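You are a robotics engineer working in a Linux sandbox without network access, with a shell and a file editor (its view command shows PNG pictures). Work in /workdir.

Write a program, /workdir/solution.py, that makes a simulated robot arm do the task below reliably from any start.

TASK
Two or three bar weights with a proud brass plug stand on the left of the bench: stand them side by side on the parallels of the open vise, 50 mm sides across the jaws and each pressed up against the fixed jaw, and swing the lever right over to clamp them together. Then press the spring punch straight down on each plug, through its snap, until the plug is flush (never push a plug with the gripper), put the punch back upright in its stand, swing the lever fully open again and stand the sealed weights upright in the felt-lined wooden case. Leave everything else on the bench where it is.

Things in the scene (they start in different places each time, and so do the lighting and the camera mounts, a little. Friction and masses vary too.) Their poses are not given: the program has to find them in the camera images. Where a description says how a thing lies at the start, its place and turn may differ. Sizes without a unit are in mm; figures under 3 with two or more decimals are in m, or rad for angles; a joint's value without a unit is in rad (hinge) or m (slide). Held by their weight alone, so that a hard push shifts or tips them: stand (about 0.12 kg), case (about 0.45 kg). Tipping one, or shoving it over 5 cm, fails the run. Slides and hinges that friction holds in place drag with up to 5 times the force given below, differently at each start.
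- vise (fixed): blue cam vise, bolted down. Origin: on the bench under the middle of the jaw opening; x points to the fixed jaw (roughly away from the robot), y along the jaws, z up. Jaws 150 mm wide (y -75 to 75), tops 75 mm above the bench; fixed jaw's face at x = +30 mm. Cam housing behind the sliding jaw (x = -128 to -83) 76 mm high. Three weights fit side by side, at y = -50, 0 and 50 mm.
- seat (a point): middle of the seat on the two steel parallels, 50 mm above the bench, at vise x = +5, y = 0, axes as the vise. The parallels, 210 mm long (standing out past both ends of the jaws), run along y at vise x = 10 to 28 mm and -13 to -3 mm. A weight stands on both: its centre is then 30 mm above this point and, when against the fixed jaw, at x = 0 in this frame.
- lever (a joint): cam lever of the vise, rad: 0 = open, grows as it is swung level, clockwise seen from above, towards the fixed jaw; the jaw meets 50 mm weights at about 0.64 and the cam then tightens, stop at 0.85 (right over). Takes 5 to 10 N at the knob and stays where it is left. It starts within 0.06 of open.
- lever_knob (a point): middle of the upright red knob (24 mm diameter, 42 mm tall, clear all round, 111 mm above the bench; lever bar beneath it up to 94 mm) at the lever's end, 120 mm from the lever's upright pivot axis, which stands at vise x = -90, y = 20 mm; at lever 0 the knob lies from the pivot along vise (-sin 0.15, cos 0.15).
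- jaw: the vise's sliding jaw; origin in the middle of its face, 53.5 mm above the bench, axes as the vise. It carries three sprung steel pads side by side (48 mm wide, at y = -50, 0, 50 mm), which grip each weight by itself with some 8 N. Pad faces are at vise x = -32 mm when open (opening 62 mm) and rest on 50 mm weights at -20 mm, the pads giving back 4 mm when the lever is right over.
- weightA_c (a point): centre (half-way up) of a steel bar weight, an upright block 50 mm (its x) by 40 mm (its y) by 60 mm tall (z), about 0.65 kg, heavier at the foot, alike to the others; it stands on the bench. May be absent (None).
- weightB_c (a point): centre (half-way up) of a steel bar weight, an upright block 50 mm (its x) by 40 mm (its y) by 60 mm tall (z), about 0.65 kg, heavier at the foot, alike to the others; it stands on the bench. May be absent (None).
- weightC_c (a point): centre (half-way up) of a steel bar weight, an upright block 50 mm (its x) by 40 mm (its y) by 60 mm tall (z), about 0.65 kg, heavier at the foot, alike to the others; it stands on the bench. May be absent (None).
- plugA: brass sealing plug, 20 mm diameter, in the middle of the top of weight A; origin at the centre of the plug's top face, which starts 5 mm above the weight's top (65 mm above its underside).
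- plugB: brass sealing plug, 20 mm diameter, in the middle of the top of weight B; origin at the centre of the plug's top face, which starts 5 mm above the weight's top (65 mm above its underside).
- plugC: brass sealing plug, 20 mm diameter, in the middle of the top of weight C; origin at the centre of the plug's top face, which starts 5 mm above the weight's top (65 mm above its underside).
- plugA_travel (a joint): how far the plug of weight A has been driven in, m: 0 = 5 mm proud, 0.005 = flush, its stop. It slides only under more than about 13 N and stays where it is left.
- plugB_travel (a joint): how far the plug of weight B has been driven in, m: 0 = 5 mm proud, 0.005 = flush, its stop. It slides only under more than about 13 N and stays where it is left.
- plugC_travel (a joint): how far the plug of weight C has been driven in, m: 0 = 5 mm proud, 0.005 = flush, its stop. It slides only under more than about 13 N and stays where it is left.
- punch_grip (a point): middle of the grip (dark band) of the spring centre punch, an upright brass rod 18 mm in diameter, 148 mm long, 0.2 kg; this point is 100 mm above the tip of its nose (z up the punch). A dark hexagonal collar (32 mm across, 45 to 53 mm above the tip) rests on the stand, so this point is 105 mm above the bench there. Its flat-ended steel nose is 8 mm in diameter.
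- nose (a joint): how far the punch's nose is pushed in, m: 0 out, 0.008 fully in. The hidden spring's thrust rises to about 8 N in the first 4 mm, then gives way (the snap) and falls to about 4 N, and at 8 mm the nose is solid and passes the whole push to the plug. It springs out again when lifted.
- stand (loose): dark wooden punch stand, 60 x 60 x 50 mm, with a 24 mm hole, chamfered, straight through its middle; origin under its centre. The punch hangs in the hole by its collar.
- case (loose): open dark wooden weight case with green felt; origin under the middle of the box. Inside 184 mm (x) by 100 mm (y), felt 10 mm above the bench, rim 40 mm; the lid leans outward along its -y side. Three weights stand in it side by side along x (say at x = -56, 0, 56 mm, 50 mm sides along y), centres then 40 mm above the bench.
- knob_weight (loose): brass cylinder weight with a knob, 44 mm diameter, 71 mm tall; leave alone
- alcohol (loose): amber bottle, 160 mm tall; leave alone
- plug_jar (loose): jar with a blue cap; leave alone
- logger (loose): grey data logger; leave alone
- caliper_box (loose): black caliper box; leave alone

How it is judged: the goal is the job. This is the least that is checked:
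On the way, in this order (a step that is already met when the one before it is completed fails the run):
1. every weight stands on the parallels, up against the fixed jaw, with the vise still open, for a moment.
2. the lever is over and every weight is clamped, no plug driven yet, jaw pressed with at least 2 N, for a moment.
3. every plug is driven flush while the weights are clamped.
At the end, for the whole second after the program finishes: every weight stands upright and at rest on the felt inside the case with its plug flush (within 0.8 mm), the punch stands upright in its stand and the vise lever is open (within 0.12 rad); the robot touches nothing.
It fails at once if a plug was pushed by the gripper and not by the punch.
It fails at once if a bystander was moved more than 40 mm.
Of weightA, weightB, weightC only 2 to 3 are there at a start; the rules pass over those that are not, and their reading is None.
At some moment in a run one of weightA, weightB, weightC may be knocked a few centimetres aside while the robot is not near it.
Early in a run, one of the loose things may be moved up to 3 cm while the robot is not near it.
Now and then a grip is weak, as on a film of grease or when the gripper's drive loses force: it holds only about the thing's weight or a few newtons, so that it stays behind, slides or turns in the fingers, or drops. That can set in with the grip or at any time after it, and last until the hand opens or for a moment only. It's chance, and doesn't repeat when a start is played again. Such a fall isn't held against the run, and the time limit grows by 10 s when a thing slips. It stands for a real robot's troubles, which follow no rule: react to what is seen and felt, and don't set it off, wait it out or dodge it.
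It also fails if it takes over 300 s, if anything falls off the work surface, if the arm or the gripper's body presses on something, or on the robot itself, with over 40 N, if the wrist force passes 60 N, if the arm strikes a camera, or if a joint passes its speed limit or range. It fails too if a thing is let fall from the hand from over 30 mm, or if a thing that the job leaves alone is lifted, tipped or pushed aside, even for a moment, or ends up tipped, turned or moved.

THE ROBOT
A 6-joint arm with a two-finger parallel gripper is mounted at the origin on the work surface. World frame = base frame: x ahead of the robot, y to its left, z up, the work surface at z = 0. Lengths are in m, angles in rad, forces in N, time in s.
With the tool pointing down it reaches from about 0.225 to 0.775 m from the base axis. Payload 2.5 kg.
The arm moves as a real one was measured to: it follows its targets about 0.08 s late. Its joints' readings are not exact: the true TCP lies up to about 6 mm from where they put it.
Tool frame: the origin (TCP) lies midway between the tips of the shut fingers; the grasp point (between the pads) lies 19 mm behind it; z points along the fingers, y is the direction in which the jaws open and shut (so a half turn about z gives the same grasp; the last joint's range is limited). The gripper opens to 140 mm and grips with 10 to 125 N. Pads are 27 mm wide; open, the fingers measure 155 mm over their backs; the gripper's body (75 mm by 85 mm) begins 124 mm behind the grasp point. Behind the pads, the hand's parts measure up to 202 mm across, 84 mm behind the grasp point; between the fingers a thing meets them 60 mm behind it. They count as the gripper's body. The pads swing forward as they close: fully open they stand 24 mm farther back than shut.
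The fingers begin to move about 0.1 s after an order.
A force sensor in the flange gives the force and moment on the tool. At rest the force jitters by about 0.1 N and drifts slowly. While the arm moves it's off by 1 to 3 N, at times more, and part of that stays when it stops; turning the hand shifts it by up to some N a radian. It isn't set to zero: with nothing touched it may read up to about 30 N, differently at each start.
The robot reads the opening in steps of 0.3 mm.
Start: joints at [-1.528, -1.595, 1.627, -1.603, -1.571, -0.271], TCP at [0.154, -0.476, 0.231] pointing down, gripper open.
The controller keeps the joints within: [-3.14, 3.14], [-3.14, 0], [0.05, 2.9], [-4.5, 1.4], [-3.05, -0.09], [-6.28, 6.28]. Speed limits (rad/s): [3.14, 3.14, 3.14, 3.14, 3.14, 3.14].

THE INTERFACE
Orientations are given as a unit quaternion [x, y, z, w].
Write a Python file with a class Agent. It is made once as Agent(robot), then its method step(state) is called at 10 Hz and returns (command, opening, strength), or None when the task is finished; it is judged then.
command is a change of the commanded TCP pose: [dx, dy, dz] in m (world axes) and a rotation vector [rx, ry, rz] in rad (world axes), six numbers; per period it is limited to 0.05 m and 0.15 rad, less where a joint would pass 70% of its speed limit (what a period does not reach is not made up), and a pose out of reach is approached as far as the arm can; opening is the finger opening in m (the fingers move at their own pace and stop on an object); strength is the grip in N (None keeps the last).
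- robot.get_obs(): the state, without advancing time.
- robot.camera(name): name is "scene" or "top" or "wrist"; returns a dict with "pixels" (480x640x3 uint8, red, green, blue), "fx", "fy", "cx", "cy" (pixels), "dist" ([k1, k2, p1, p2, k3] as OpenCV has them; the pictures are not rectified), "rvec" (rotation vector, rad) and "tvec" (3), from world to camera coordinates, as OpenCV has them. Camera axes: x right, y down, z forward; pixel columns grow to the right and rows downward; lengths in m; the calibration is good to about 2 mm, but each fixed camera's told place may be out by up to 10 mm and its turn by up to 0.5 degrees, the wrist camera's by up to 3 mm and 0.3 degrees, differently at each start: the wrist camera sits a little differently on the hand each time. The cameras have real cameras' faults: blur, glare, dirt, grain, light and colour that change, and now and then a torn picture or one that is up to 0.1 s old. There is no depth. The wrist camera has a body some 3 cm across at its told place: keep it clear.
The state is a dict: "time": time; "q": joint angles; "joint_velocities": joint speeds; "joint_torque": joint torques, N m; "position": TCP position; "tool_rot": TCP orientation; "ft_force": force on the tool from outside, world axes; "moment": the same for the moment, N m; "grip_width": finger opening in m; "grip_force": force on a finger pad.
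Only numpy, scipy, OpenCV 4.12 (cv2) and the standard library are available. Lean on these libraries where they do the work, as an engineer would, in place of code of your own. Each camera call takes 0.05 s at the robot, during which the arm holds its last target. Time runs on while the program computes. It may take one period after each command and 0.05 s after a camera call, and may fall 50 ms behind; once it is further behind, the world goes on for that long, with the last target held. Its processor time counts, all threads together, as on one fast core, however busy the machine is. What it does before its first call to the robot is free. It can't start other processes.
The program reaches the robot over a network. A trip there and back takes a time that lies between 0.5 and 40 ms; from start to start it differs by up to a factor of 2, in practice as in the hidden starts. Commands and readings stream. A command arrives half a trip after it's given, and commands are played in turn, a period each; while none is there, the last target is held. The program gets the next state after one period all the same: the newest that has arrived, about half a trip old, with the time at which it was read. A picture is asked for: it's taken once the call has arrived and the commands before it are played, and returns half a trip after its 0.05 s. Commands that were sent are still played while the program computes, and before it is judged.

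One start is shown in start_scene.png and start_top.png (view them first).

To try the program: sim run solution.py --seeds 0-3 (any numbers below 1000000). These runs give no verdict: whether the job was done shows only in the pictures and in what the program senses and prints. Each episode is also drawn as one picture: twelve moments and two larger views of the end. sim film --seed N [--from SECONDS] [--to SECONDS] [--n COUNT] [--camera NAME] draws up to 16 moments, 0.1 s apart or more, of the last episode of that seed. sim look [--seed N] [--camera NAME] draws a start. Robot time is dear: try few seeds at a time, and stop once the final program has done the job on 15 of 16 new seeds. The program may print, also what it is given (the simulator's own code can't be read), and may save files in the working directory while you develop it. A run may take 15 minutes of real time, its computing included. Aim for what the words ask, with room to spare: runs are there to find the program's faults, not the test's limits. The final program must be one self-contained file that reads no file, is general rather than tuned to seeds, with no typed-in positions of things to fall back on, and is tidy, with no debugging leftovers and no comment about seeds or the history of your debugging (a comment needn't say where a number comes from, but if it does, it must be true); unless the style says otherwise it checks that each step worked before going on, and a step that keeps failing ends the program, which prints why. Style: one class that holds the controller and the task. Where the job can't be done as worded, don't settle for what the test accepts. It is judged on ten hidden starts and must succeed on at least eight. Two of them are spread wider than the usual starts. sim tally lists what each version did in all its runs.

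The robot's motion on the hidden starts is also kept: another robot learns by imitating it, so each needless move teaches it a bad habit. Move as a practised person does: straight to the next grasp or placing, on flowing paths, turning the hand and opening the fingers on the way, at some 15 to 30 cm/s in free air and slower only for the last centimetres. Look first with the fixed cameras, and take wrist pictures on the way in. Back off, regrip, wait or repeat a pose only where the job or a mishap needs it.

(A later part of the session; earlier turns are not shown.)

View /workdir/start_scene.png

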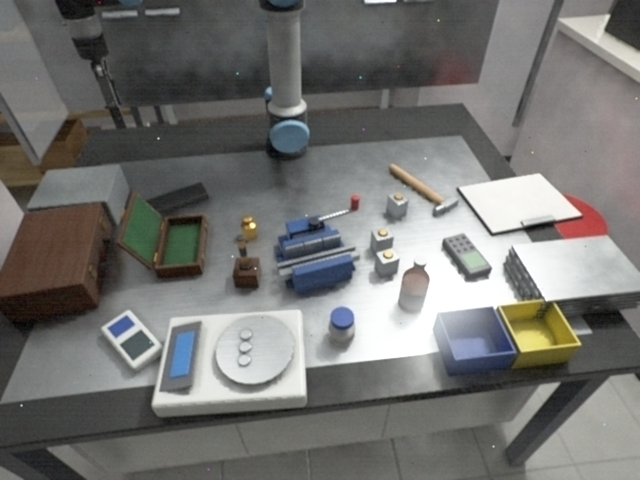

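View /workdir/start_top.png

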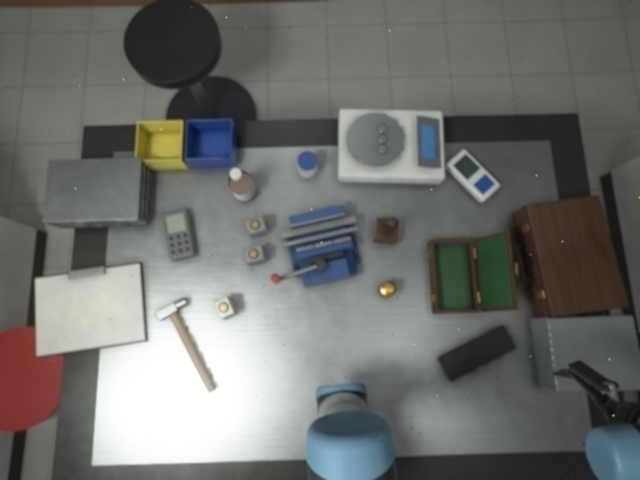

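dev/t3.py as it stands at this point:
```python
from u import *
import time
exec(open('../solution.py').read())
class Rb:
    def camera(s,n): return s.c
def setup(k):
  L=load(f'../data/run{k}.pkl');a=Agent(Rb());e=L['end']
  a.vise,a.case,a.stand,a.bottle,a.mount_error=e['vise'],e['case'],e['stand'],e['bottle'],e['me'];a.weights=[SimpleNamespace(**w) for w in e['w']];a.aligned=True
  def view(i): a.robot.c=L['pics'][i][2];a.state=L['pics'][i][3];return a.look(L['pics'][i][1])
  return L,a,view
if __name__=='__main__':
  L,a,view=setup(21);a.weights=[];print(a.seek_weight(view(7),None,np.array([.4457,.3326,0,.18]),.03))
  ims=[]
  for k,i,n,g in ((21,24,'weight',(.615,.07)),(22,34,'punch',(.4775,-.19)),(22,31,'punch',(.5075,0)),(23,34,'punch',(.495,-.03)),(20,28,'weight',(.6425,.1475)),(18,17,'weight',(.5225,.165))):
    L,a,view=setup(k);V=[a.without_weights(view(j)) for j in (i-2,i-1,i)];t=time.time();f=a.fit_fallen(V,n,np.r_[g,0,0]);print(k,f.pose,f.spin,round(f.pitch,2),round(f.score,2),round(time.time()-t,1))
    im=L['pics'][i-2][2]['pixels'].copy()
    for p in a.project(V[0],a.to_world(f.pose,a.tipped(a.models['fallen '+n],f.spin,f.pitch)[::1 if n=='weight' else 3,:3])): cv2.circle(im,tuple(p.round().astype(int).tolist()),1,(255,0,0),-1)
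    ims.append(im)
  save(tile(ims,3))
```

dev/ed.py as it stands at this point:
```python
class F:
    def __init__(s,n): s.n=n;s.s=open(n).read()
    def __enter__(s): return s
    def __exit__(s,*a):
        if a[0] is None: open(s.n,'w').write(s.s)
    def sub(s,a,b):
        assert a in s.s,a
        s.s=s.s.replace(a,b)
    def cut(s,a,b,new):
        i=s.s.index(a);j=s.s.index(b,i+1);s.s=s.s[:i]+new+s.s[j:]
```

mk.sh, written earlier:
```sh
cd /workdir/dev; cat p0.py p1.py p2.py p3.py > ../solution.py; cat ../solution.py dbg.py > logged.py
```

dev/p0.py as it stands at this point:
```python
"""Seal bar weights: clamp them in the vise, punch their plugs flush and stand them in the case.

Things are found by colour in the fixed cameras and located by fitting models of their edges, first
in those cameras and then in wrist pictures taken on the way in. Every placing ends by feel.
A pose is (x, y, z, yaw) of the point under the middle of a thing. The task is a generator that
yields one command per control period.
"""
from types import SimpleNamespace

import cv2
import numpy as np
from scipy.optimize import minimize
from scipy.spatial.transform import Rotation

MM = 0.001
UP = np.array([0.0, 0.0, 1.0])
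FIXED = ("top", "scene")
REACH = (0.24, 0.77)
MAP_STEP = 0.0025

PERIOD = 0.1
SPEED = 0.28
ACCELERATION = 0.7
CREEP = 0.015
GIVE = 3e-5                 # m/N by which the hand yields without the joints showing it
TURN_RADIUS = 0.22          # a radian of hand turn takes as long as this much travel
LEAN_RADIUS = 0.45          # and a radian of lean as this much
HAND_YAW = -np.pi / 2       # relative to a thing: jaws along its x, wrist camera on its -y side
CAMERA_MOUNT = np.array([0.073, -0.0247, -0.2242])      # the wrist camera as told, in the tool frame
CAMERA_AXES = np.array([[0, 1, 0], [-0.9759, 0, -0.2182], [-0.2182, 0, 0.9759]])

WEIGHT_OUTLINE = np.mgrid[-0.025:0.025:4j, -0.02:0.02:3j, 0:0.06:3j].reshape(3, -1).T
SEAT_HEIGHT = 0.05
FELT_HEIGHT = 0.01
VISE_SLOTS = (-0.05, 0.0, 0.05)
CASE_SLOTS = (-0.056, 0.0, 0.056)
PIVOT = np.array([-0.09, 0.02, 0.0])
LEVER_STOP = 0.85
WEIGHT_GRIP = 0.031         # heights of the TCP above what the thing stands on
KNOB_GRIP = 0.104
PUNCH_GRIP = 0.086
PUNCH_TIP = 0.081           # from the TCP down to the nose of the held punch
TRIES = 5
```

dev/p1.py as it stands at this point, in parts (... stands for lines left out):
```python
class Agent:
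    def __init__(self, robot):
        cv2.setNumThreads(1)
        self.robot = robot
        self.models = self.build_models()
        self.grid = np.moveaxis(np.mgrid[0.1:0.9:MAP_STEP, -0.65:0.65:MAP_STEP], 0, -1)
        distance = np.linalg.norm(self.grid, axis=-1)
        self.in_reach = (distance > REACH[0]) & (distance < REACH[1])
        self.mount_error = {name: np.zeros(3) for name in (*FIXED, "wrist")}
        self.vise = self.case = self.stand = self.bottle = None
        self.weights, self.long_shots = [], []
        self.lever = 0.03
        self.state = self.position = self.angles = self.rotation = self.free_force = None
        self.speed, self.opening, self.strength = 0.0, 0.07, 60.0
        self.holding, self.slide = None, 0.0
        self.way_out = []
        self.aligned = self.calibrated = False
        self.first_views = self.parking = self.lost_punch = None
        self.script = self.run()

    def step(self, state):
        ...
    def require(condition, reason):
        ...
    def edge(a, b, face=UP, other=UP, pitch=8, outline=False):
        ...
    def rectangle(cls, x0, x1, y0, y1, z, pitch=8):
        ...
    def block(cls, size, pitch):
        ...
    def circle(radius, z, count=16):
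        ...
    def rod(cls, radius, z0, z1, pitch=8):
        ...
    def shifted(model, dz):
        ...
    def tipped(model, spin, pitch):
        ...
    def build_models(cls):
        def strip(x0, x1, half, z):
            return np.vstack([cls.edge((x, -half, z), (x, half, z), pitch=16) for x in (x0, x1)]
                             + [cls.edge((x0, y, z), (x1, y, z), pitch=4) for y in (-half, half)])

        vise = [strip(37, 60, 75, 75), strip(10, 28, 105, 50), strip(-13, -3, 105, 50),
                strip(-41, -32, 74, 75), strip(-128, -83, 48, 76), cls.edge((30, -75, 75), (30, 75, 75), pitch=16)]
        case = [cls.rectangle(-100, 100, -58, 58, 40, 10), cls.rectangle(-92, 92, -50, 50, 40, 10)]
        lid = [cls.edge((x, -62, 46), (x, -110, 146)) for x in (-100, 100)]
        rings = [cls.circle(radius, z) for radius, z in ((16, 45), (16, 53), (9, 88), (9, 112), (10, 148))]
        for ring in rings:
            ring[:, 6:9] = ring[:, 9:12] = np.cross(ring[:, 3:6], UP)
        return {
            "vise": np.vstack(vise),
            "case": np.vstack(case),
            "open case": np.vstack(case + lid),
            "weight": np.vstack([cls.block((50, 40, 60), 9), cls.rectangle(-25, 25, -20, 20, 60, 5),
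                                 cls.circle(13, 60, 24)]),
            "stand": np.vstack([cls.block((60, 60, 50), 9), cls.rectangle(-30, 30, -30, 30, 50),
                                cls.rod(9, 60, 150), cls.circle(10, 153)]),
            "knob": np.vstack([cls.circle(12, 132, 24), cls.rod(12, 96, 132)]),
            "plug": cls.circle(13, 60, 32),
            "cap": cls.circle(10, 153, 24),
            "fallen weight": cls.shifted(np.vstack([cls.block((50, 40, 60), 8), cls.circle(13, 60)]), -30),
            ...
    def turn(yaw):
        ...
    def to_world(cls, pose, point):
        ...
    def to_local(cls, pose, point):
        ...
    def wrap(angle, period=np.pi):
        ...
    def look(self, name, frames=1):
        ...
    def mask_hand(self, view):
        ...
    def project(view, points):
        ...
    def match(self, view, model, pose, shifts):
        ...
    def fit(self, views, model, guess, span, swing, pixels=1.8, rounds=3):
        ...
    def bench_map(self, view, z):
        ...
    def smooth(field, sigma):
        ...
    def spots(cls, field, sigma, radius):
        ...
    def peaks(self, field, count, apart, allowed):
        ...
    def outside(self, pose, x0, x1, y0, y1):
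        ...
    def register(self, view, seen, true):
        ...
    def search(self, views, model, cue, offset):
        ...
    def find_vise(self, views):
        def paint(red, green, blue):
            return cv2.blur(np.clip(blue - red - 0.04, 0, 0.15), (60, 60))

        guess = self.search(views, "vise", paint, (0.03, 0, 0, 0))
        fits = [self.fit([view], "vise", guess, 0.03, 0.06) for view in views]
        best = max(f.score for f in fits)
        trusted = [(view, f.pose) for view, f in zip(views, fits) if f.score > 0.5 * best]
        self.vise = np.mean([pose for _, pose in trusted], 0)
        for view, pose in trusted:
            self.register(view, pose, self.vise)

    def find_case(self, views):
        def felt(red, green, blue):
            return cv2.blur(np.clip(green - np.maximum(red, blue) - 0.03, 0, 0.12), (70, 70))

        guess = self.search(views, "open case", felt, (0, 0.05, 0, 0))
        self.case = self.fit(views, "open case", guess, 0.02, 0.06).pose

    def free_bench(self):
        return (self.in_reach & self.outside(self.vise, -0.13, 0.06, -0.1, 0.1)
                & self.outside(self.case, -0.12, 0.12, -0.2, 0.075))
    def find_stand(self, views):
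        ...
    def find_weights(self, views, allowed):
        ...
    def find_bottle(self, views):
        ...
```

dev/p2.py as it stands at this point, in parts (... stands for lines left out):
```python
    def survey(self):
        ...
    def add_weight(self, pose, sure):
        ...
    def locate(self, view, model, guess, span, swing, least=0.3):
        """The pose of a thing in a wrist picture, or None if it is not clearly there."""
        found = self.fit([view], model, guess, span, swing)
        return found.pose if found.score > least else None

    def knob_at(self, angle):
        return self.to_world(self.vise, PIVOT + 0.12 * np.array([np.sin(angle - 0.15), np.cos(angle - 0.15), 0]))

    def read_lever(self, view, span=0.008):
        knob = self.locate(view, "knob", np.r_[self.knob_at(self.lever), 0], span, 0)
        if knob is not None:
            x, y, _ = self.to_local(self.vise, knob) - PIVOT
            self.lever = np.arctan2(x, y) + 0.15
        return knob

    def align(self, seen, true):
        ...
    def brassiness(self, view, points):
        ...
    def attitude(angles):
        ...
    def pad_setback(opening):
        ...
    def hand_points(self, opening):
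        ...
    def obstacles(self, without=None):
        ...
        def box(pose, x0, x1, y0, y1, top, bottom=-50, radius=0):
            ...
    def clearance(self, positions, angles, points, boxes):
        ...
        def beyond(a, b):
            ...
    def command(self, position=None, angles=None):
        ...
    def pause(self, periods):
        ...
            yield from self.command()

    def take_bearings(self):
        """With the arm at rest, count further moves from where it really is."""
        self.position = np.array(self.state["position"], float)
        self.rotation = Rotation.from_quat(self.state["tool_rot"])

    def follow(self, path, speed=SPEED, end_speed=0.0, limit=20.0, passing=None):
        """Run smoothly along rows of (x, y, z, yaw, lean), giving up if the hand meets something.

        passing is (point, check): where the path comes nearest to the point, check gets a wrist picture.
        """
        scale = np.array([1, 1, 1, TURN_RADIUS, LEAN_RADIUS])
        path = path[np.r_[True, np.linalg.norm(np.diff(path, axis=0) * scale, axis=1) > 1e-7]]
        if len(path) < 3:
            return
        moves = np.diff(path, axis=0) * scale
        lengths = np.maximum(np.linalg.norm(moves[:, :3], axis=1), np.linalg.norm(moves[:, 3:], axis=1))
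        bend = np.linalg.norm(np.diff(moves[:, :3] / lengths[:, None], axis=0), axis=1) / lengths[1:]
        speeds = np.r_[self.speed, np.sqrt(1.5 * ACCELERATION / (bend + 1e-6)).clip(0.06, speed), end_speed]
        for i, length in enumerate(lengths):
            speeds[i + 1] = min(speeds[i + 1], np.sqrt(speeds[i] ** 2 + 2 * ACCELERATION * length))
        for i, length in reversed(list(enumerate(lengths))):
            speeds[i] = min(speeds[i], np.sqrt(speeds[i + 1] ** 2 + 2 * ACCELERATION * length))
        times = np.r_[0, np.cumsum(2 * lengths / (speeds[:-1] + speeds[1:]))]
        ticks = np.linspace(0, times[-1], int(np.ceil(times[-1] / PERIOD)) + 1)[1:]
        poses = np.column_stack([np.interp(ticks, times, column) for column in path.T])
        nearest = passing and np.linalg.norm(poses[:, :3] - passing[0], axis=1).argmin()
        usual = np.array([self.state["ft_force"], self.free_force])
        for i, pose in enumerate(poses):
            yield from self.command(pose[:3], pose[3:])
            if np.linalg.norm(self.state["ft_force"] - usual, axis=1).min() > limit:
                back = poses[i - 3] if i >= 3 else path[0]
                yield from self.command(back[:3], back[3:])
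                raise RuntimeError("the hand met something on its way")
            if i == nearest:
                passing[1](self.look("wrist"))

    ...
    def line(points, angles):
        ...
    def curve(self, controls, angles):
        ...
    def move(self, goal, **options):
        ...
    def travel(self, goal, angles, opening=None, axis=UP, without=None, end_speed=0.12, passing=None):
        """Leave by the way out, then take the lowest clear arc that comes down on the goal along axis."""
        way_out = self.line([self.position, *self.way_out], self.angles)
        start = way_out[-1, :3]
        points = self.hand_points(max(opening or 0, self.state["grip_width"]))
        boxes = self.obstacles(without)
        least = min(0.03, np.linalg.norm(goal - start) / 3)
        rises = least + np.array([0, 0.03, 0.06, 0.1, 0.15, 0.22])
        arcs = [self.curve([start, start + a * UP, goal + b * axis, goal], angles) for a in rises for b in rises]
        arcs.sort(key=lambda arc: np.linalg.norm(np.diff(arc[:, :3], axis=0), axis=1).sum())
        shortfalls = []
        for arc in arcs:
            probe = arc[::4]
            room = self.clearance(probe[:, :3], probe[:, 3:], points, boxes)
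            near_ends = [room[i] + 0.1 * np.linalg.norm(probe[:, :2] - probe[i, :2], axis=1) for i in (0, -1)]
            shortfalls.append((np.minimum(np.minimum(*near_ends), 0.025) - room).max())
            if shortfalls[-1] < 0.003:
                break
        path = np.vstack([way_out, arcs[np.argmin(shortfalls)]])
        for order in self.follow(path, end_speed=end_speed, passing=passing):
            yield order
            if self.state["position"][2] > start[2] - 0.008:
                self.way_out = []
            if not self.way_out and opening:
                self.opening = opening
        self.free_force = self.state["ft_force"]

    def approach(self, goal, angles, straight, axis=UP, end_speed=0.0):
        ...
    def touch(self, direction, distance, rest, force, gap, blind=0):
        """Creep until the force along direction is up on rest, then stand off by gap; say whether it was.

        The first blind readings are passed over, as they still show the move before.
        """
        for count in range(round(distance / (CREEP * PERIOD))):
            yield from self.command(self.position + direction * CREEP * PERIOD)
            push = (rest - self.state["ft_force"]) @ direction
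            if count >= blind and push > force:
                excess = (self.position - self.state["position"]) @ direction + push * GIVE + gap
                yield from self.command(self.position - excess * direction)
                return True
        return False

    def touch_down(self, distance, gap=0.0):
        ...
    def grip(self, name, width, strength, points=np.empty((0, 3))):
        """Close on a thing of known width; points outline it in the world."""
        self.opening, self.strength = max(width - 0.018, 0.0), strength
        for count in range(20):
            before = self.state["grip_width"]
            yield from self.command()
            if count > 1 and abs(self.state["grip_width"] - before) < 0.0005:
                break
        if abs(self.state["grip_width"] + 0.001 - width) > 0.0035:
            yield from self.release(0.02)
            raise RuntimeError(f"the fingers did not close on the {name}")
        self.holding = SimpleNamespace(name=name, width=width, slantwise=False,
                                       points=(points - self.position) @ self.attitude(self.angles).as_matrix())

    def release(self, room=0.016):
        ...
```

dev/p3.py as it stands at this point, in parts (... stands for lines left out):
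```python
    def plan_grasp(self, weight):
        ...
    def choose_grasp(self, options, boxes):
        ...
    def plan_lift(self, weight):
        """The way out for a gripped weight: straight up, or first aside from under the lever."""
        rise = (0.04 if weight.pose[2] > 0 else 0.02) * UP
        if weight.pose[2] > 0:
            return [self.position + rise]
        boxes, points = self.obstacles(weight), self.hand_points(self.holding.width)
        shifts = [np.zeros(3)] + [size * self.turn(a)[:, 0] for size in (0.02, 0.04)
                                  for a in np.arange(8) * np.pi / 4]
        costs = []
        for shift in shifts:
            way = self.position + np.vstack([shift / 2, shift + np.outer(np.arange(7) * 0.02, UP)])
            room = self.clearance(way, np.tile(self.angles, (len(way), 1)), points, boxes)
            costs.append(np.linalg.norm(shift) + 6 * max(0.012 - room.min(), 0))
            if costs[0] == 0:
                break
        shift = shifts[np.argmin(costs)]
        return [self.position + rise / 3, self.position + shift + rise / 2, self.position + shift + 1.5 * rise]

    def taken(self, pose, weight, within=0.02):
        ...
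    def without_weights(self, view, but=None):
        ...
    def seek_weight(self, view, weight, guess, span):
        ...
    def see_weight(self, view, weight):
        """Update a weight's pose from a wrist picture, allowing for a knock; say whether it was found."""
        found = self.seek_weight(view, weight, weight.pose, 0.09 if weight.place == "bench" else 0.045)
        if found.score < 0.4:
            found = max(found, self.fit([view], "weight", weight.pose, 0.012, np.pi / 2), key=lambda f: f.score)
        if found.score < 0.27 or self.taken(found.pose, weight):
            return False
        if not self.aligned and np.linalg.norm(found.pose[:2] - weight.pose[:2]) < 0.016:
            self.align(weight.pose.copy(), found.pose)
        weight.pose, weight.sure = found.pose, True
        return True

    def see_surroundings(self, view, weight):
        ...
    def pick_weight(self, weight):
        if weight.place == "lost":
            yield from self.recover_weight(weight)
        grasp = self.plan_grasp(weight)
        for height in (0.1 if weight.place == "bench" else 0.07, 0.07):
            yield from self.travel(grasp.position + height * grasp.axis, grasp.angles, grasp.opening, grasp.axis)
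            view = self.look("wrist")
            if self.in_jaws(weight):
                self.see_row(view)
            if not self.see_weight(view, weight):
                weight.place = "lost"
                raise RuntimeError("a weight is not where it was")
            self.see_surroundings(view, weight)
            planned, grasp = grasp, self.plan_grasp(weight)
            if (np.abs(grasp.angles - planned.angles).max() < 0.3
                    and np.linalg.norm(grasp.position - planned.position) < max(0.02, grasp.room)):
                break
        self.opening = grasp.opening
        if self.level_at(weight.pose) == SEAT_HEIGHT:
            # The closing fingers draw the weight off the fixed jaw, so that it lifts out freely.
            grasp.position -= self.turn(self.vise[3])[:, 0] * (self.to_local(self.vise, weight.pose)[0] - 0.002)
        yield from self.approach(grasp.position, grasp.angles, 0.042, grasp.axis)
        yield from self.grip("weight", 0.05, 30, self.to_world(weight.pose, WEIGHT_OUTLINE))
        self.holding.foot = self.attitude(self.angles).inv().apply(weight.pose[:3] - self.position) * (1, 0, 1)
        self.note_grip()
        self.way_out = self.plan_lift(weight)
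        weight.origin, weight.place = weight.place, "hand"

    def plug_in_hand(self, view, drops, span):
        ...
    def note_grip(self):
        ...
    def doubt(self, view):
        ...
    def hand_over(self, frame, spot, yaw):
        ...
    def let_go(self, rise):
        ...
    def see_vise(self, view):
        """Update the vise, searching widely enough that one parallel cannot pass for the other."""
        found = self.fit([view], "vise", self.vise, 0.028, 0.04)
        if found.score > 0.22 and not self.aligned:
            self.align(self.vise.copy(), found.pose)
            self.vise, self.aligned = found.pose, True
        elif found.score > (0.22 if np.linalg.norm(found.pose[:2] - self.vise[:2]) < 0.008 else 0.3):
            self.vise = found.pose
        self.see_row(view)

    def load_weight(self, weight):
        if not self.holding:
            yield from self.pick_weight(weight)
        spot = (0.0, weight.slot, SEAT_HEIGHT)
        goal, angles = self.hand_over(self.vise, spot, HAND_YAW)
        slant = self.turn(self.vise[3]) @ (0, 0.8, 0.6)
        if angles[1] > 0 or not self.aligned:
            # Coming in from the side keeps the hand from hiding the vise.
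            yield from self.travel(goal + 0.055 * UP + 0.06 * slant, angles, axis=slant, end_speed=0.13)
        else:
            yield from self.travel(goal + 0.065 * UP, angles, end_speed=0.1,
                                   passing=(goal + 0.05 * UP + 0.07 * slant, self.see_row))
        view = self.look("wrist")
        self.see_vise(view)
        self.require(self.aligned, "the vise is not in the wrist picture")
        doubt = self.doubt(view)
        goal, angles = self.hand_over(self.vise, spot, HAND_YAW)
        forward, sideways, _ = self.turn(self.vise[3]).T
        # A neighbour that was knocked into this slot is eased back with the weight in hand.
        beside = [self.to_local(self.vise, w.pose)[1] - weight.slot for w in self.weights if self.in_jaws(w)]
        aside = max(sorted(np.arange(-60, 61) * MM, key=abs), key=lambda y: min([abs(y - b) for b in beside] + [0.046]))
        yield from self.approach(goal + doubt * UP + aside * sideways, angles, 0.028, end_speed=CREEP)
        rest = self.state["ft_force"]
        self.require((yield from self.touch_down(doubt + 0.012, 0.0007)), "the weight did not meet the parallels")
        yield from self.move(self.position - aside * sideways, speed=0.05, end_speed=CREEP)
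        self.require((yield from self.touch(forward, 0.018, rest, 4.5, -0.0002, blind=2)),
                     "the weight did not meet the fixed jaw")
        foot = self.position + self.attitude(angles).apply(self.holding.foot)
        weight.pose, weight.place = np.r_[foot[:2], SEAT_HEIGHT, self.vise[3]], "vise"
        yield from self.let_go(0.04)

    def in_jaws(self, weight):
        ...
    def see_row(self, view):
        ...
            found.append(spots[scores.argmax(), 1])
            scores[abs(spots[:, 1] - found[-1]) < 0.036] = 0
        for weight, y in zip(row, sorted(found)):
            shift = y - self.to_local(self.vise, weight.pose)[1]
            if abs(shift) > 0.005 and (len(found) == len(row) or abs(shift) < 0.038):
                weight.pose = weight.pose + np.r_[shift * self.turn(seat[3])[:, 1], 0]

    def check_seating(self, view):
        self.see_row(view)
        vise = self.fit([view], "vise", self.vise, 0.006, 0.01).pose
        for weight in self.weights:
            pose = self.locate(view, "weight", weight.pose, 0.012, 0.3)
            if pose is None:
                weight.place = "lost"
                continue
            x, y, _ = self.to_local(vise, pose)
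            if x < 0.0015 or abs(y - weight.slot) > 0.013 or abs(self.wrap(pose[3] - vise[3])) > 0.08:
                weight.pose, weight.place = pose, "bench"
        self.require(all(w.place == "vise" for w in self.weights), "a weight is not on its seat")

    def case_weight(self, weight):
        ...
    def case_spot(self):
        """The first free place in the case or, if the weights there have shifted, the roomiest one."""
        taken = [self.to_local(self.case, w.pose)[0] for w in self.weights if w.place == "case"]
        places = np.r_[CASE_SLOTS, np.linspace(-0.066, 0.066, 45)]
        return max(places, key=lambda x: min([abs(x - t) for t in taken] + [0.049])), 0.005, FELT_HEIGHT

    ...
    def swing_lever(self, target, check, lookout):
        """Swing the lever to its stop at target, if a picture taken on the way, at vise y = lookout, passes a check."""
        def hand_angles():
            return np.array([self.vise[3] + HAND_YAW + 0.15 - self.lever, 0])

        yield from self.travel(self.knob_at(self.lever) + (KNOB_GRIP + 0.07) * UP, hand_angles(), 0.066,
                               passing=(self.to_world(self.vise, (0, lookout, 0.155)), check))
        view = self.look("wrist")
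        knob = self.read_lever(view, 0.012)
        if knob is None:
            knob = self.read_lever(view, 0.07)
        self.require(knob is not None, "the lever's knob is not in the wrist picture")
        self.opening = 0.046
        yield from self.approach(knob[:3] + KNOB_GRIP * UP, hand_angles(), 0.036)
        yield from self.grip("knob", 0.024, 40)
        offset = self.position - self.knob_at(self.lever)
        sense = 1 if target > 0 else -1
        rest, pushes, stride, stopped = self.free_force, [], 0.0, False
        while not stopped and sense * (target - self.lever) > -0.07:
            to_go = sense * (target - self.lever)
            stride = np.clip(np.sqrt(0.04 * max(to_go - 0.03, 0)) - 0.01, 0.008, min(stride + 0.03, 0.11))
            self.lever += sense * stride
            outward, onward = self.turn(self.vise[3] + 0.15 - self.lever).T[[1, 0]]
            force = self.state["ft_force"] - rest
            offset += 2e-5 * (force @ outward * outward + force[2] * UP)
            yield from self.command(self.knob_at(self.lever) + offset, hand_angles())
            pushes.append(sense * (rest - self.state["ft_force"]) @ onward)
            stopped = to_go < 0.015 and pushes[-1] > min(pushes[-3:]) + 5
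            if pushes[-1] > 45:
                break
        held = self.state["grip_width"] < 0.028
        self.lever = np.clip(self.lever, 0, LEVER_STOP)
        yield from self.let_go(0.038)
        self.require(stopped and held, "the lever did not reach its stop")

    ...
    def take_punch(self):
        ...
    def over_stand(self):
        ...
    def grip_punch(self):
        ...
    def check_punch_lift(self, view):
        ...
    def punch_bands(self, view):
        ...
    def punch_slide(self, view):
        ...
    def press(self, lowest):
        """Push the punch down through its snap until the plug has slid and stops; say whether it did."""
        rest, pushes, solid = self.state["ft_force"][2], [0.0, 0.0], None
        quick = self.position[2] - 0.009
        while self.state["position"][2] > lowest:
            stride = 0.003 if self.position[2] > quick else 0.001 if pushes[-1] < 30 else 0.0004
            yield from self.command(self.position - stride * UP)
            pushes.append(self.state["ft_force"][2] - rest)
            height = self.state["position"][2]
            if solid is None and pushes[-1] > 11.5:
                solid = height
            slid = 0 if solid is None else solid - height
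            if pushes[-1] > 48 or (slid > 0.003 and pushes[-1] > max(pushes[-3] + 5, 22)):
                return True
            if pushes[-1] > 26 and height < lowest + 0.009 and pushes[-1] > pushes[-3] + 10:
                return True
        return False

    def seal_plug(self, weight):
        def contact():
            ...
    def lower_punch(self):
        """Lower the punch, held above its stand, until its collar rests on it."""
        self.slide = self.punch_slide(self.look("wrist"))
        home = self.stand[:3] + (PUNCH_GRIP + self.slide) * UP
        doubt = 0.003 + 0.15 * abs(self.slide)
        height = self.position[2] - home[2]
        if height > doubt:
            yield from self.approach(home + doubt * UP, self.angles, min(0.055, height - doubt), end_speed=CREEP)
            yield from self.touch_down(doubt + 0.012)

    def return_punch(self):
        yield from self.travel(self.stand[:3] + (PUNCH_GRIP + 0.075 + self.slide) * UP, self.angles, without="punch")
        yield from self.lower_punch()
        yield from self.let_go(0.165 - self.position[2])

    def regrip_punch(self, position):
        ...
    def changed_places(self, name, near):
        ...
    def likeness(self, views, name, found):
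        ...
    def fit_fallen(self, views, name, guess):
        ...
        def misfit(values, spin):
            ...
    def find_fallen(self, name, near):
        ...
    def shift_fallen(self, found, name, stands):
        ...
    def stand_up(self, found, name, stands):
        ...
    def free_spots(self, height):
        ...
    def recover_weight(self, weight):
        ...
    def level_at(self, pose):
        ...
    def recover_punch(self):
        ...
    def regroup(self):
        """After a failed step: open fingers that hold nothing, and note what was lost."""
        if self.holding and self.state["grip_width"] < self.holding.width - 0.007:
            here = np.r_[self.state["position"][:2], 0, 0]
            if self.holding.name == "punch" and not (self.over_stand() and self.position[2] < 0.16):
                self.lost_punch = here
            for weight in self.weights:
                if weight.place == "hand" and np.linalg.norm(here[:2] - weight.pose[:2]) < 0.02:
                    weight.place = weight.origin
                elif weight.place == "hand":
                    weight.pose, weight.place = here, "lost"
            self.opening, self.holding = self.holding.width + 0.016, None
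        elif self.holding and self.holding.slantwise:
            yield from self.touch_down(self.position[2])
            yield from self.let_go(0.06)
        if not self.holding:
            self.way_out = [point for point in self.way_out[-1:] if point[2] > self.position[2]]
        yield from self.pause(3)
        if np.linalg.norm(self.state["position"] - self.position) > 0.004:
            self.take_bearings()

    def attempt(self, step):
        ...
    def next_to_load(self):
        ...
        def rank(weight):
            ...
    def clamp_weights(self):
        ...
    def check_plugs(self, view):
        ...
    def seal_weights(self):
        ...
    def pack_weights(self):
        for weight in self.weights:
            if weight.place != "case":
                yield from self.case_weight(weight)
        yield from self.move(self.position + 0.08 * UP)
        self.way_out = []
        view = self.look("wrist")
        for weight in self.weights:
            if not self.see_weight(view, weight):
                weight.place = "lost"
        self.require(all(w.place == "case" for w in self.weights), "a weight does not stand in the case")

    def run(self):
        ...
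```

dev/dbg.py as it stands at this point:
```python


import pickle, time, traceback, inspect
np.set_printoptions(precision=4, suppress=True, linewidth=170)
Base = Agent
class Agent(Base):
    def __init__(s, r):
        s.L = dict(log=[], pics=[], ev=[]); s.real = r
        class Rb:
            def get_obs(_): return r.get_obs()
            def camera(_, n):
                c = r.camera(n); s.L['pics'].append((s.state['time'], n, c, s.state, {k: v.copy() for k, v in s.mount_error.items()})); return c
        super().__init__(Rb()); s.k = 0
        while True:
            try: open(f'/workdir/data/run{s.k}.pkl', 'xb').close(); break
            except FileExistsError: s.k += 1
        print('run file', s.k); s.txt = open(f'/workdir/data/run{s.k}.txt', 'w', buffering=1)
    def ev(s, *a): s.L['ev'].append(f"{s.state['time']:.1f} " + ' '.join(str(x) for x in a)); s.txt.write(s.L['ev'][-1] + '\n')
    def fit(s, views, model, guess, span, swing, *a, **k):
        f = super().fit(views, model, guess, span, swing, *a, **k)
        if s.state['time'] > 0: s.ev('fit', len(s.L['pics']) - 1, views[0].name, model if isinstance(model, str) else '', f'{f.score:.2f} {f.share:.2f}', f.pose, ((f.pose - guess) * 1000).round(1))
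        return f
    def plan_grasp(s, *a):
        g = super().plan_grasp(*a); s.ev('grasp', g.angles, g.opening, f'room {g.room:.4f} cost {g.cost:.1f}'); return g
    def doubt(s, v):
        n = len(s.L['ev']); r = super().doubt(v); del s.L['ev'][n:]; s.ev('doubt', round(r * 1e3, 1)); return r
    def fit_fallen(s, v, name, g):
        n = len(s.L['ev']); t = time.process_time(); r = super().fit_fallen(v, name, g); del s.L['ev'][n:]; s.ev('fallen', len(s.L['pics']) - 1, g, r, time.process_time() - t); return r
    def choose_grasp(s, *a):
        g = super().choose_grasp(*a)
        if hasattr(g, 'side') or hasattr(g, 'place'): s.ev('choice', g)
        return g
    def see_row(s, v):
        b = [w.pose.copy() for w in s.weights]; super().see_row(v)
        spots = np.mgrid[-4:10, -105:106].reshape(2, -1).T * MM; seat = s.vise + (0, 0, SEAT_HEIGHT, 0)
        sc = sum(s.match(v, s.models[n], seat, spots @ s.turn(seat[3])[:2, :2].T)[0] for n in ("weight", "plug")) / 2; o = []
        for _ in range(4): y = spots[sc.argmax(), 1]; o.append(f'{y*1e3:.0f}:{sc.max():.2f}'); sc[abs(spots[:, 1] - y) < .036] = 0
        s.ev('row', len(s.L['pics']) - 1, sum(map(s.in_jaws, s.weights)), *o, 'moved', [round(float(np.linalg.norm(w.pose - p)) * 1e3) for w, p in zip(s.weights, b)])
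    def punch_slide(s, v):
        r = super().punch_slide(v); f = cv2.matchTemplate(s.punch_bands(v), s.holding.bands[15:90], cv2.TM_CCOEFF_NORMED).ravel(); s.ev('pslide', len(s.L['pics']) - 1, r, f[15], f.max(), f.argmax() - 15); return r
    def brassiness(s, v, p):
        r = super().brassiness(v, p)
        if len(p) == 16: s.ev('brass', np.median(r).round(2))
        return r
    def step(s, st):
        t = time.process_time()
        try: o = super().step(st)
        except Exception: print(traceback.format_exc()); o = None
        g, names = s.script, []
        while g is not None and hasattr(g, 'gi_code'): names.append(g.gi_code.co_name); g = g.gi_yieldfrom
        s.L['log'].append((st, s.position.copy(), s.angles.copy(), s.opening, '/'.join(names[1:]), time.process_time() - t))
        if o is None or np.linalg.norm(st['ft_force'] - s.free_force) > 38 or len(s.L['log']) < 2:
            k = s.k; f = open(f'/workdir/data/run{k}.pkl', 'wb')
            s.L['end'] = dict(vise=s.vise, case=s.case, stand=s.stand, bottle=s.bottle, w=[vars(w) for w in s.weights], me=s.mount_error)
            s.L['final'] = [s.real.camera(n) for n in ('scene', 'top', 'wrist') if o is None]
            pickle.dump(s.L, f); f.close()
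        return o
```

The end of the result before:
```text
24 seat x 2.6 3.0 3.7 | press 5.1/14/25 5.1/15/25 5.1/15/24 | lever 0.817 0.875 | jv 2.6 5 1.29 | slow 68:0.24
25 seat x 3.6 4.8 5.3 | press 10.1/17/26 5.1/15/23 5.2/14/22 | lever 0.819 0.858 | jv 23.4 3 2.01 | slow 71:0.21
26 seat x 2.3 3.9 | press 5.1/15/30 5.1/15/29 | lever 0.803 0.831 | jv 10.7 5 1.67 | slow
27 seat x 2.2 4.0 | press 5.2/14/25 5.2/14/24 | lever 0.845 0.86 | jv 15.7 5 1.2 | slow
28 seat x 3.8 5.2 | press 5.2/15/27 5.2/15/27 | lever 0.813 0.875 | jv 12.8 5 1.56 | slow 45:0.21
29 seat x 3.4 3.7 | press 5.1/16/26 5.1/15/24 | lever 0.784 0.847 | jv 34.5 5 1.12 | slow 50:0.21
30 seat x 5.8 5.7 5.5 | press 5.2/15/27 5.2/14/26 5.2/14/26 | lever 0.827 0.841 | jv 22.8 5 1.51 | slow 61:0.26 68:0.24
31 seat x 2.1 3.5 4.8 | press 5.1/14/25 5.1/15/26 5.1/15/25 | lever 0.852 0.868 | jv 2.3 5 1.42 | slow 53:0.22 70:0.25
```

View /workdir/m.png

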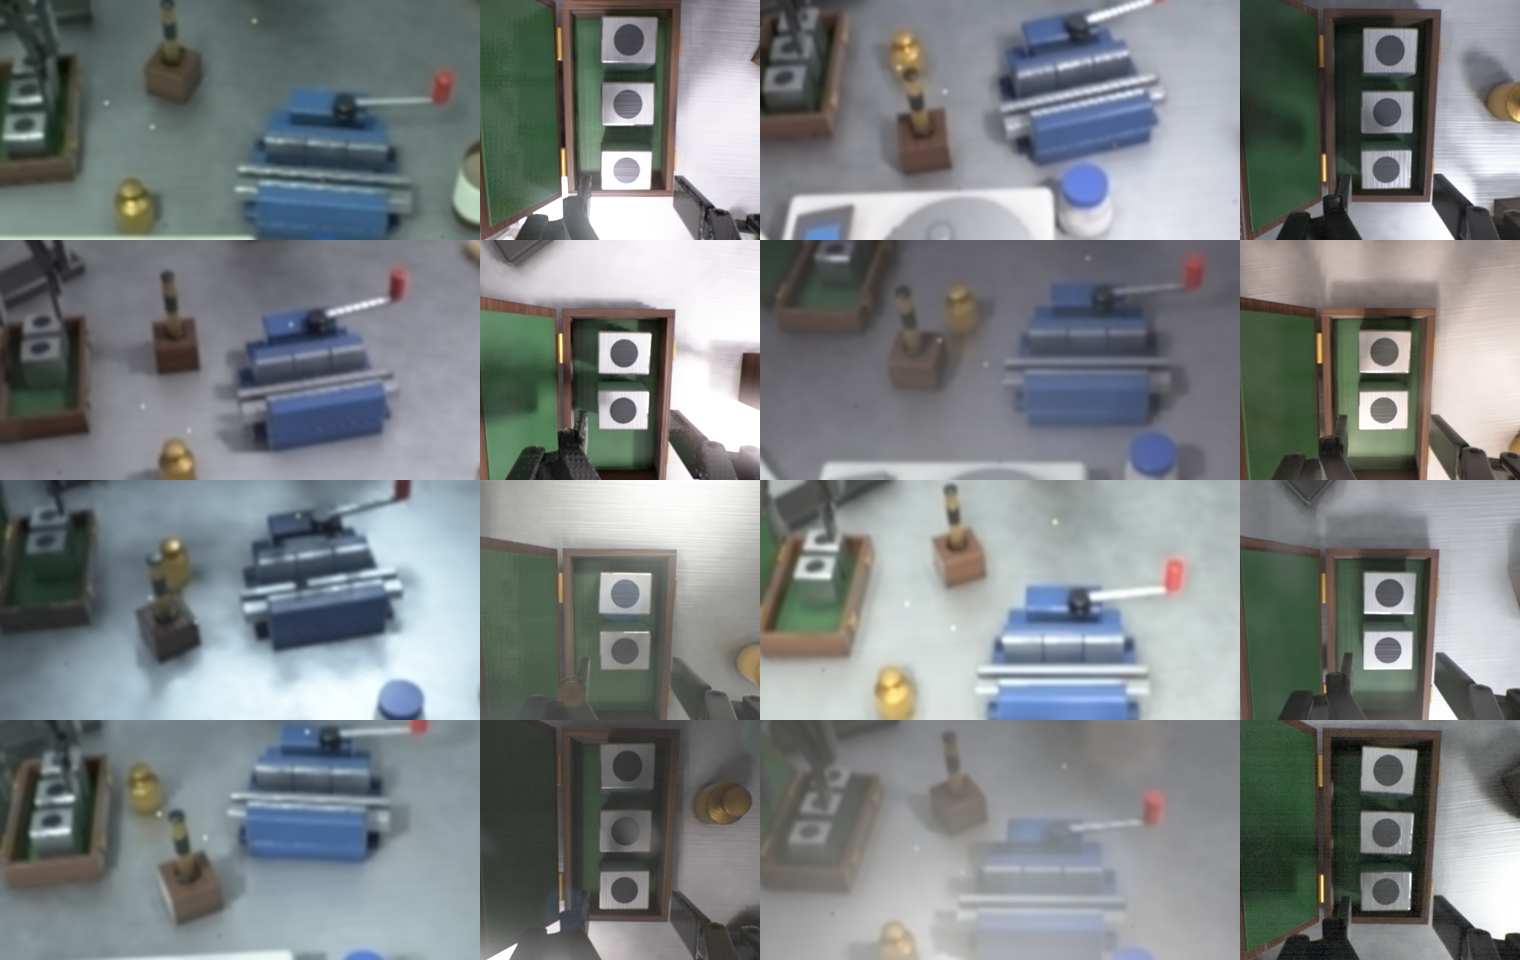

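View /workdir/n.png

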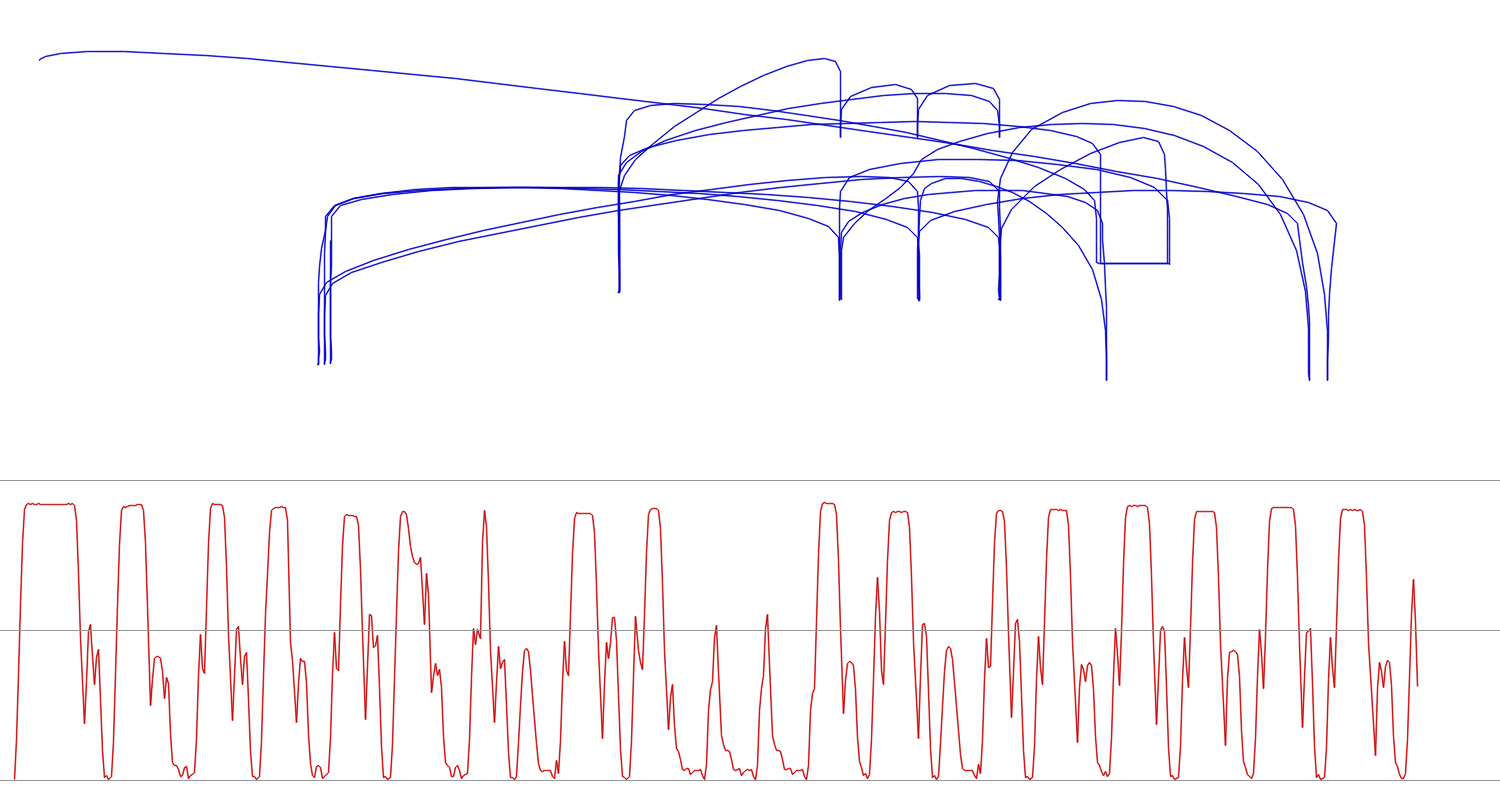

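```bash
cd /workdir/dev; cat > t4.py <<'E'
from t3 import *
for k in (13,14,15,16,24,25,26,27,28,29,30,31):
    L,a,view=setup(k);G=L['log'];P=[G[i][0]['position'] for i in range(1,len(G)) if 'load_weight/let_go' in G[i][4] and 'let_go' not in G[i-1][4]][:3]
    d=P[-1]-P[0];y=np.arctan2(-d[0],d[1]);w=a.vise[3];a.mount_error={n:np.zeros(3) for n in a.mount_error};a.find_vise([view(0),view(3)])
    F=[l[0]['ft_force'] for l in G if l[4].endswith('clamp_weights/swing_lever/command')];f0=[l[0]['ft_force'] for l in G if 'clamp_weights/swing_lever/travel' in l[4]][-1]
    print(k,'fixed',round(a.vise[3]-y,3),'wrist',round(w-y,3),'lever',np.linalg.norm((np.array(F)-f0)[[6,-6,-4,-2,-1],:2],axis=1).round(0),len(F))
E
python3 t4.py
```

```text
13 fixed 0.003 wrist 0.024 lever [ 6.  7.  8.  8. 13.] 21
14 fixed 0.004 wrist -0.002 lever [ 9. 10.  8.  7.  7.] 17
15 fixed 0.005 wrist 0.026 lever [4. 4. 4. 4. 4.] 21
16 fixed 0.0 wrist 0.015 lever [ 6.  7.  6.  6. 10.] 21
24 fixed -0.004 wrist 0.011 lever [7. 6. 5. 5. 4.] 19
25 fixed -0.008 wrist 0.015 lever [ 9. 10.  9.  9. 10.] 20
26 fixed 0.012 wrist 0.031 lever [12. 13. 12. 11. 15.] 18
27 fixed 0.004 wrist 0.035 lever [7. 6. 5. 6. 7.] 21
28 fixed 0.007 wrist 0.027 lever [6. 5. 4. 5. 5.] 22
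29 fixed -0.006 wrist 0.007 lever [7. 9. 9. 9. 8.] 18
30 fixed -0.0 wrist -0.003 lever [ 7. 10. 10. 10. 13.] 18
31 fixed 0.014 wrist 0.029 lever [3. 5. 3. 3. 3.] 20
```

```bash
cd /workdir/dev; python3 - <<'E'
from ed import F
with F('p0.py') as f:
    f.sub("REACH = (0.24, 0.77)","REACH = (0.225, 0.775)")
    f.sub("LEAN_RADIUS = 0.45","LEAN_RADIUS = 0.55")
with F('p1.py') as f:
    f.sub("(distance < REACH[1])","(distance < REACH[1] + 0.015)")
    f.cut('            "stand": np.vstack','            "knob"','''            "empty stand": np.vstack(stand),
            "stand": np.vstack(stand + [cls.rod(9, 60, 150), cls.circle(10, 153)]),
''')
    f.sub('            "case": np.vstack(case),\n','')
    f.sub('            "cap": cls.circle(10, 153, 24),\n','')
    f.sub('"open case"','"case"')
    f.sub("        rings = [","        stand = [cls.block((60, 60, 50), 9), cls.rectangle(-30, 30, -30, 30, 50)]\n        rings = [")
    f.sub("        self.vise = np.mean([pose for _, pose in trusted], 0)\n","        self.vise = np.mean([pose for _, pose in trusted], 0)\n")
with F('p2.py') as f:
    f.cut("    def read_lever","        if knob is not None",'''    def read_lever(self, view):
        """Find the knob somewhere on its arc and update the lever's angle; return its pose, or None."""
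        for angle in sorted(np.linspace(0.03, 0.83, 7), key=lambda a: abs(a - self.lever)):
            knob = self.locate(view, "knob", np.r_[self.knob_at(angle), 0], 0.011, 0, 0.34)
            if knob is not None:
                x, y, _ = self.to_local(self.vise, knob) - PIVOT
                self.lever = np.arctan2(x, y) + 0.15
                return knob
        return None
@@''')
    f.cut("@@","    def align","\n")
    f.sub("least = min(0.03, np.linalg.norm(goal - start) / 3)","least = min(0.055, np.linalg.norm(goal - start) / 4)")
    f.sub("        for i, length in enumerate(lengths):\n","        speeds[1:] = np.minimum(speeds, self.elbow_limit(path))[1:]\n        for i, length in enumerate(lengths):\n")
    f.sub("    def follow(",'''    def elbow_limit(self, path):
        """The speed at each pose that the elbow can keep up with: less, the straighter the arm."""
        wrist = path[:, :3] - 0.34 * self.attitude(path[:, 3:]).apply(UP)
        stretch = np.hypot(np.hypot(wrist[:, 0], wrist[:, 1]) - 0.11, wrist[:, 2] - 0.16) / 0.815
        return 0.65 * np.sqrt(np.maximum(1 - stretch ** 2, 0.015))

    def follow(''')
    f.sub('''        self.holding = SimpleNamespace(''','''        self.check_bearings()
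        self.holding = SimpleNamespace(''')
    f.sub("    def elbow_limit",'''    def check_bearings(self):
        """Catch up with any move that the controller cut short."""
        twist = (Rotation.from_quat(self.state["tool_rot"]) * self.rotation.inv()).magnitude()
        if np.linalg.norm(self.state["position"] - self.position) > 0.003 or twist > 0.025:
            self.take_bearings()

    def elbow_limit''')
with F('p3.py') as f:
    f.sub('''        if np.linalg.norm(self.state["position"] - self.position) > 0.004:
            self.take_bearings()
''','''        self.check_bearings()
''')
    f.sub('"open case"','"case"')
    f.cut("        found = self.seek_weight(view, weight, weight.pose","        if found.score < 0.27",'''        found = self.fit([view], "weight", weight.pose, 0.008, 0.12)
        if found.score < 0.52:
            wide = self.seek_weight(view, weight, weight.pose, 0.09 if weight.place == "bench" else 0.045)
            found = max(found, wide, key=lambda f: f.score)
''')
    f.sub('''0.028, 0.04)
''','''0.028, 0.04)
        found.pose[3] = self.vise[3]        # pictures taken on the move are sheared; the fixed cameras' yaw is truer
''')
    f.cut("        knob = self.read_lever(view, 0.012)","        self.require(knob","        knob = self.read_lever(self.look(\"wrist\"))\n")
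    f.sub('''check))
        view = self.look("wrist")
''','''check))
''')
    f.sub('''            if solid is None and pushes[-1] > 11.5:
                solid = height
            slid = 0 if solid is None else solid - height
''','''            if pushes[-1] < 11.5:
                solid = None
            elif solid is None:
                solid = height
            slid = 0 if solid is None else solid - height
''')
    f.sub("            if pushes[-1] < 11.5:\n                solid = None\n            elif solid is None:","            if pushes[-1] < 9:\n                solid = None\n            elif pushes[-1] > 11.5 and solid is None:")
    f.cut("            if pushes[-1] > 26 and height","        return False","")
    f.sub("pushes[-1] < 30 else 0.0004","pushes[-1] < 20 else 0.0004")
    f.sub("pushes[-1] > 48 or","pushes[-1] > 46 or")
    f.sub('''    def check_seating(self, view):
''','''    def check_seating(self, view):
        if self.lever > 0.3:
            return
''')
    f.cut('''        self.slide = self.punch_slide(self.look("wrist"))
        home''',"    def return_punch",'''        view = self.look("wrist")
        self.slide = self.punch_slide(view)
        stand = self.locate(view, "empty stand", self.stand, 0.025, 0.3, 0.33)
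        if stand is not None and np.linalg.norm(stand[:2] - self.stand[:2]) > 0.005:
            self.stand = stand
        home = self.stand[:3] + (PUNCH_GRIP + self.slide) * UP
        doubt = 0.003 + 0.15 * abs(self.slide)
        height = self.position[2] - home[2]
        if height > doubt:
            yield from self.approach(home + doubt * UP, self.angles, min(0.052, height - doubt), end_speed=CREEP)
            yield from self.touch_down(doubt + 0.012)

''')
    f.sub("self.lever = np.clip","self.lever = np.clip")
    f.sub('''        return max(places, key=lambda x: min([abs(x - t) for t in taken] + [0.049])), 0.005, FELT_HEIGHT
''','''        x = max(places, key=lambda x: min([abs(x - t) for t in taken] + [0.049]))
        # The hand has to fit between the lid and the punch.
        spots = [(x, y, FELT_HEIGHT) for y in (0.003, -0.004, -0.011)]
        positions, angles = zip(*(self.hand_over(self.case, spot, -np.pi) for spot in spots))
        points = self.hand_points(0.066)
        room = self.clearance(np.array(positions), np.array(angles), points[points[:, 2] < -0.07], self.obstacles())
        return spots[np.minimum(room, 0.01).argmax()]
''')
    f.sub('''            if not self.see_weight(view, weight):
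                weight.place = "lost"
        self.require(all(w.place == "case"''','''            if not self.see_weight(view, weight) or self.level_at(weight.pose) != FELT_HEIGHT:
                weight.place = "lost"
        self.require(all(w.place == "case"''')
    f.cut("        rise = (0.04 if","    def taken",'''        if weight.pose[2] > 0:
            return [self.position + 0.04 * UP]
        boxes, points = self.obstacles(weight), self.hand_points(self.holding.width)
        shifts = [np.zeros(3)] + [size * self.turn(a)[:, 0] for size in (0.01, 0.022, 0.036)
                                  for a in np.arange(8) * np.pi / 4]
        costs = []
        for shift in shifts:
            way = self.position + np.vstack([shift / 2 + 0.01 * UP, shift + np.outer(np.arange(1, 7) * 0.02, UP)])
            room = self.clearance(way, np.tile(self.angles, (len(way), 1)), points, boxes)
            costs.append(np.linalg.norm(shift) + 6 * max(0.01 - room.min(), 0))
            if costs[0] == 0:
                break
        shift = shifts[np.argmin(costs)]
        return [self.position + 0.008 * UP, self.position + shift + 0.014 * UP, self.position + shift + 0.036 * UP]

''')
with F('dbg.py') as f:
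    f.sub("if s.state['time'] > 0: s.ev","if s.state['time'] > 0 and not k and f.score > .15: s.ev")
E
sh mk.sh; echo '[["punch",1,0.015],["punch",1,0.05],["weight",1,0.12],["weight",4,0.25]]' > plan.json; cd ..; rm -f data/claim*; time sim run dev/dropping.py --seeds 30-33
```

```text
seed 30: ran (54.43 s, 0.58 s of it while the program computed)
  peaks (forces smoothed over 0.04 s; joint_speed as a share of its limit): {'wrist_N': 22.6, 'joint_speed': 0.44}
  printed:
    run file 32
    plan ['punch', 1, 0.015]
    24.2 s: the punch slides in the fingers
    Done: 2 weights sealed and in the case.
seed 31: ran (117.83 s, 11.89 s of it while the program computed)
  peaks (forces smoothed over 0.04 s; joint_speed as a share of its limit): {'wrist_N': 17.64, 'joint_speed': 0.55}
  printed:
    run file 34
    plan ['weight', 1, 0.12]
    drop 6.8333 [0.5596 0.2059 0.1413]
    7.3 s: the weight slipped out of the fingers
    30.9 s: the weight cannot be stood up
    55.5 s: the weight cannot be stood up
    80.7 s: a weight is not where it was
    116.3 s: a weight is not where it was
    Stopped: 'clamp_weights' failed 5 times, for the reasons above
seed 32: ran (91.97 s, 6.58 s of it while the program computed)
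  peaks (forces smoothed over 0.04 s; joint_speed as a share of its limit): {'wrist_N': 56.26, 'joint_speed': 0.52}
  printed:
    run file 33
    plan ['punch', 1, 0.05]
    20.7 s: the weight slipped out of the fingers
    drop 34.3083 [ 0.6009 -0.0718  0.2202]
    34.9 s: the punch slipped out of the fingers
    48.6 s: the fingers did not close on the punch
    62.4 s: the fingers did not close on the punch
    76.0 s: the fingers did not close on the punch
    90.5 s: the fingers did not close on the punch
    Stopped: 'seal_weights' failed 5 times, for the reasons above
seed 33: ran (94.33 s, 3.08 s of it while the program computed)
  peaks (forces smoothed over 0.04 s; joint_speed as a share of its limit): {'wrist_N': 23.89, 'joint_speed': 0.54}
  printed:
    run file 35
    plan ['weight', 4, 0.25]
    drop 51.4667 [ 0.5409 -0.2025  0.1974]
    52.1 s: the weight slipped out of the fingers
    Done: 3 weights sealed and in the case.
seed 30 drawn, picture: /workdir/pics/film_79_30.png
seed 31 drawn, picture: /workdir/pics/film_79_31.png
seed 32 drawn, picture: /workdir/pics/film_79_32.png
seed 33 drawn, picture: /workdir/pics/film_79_33.png
4 run

real	2m39.207s
user	0m0.025s
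sys	0m0.014s
```

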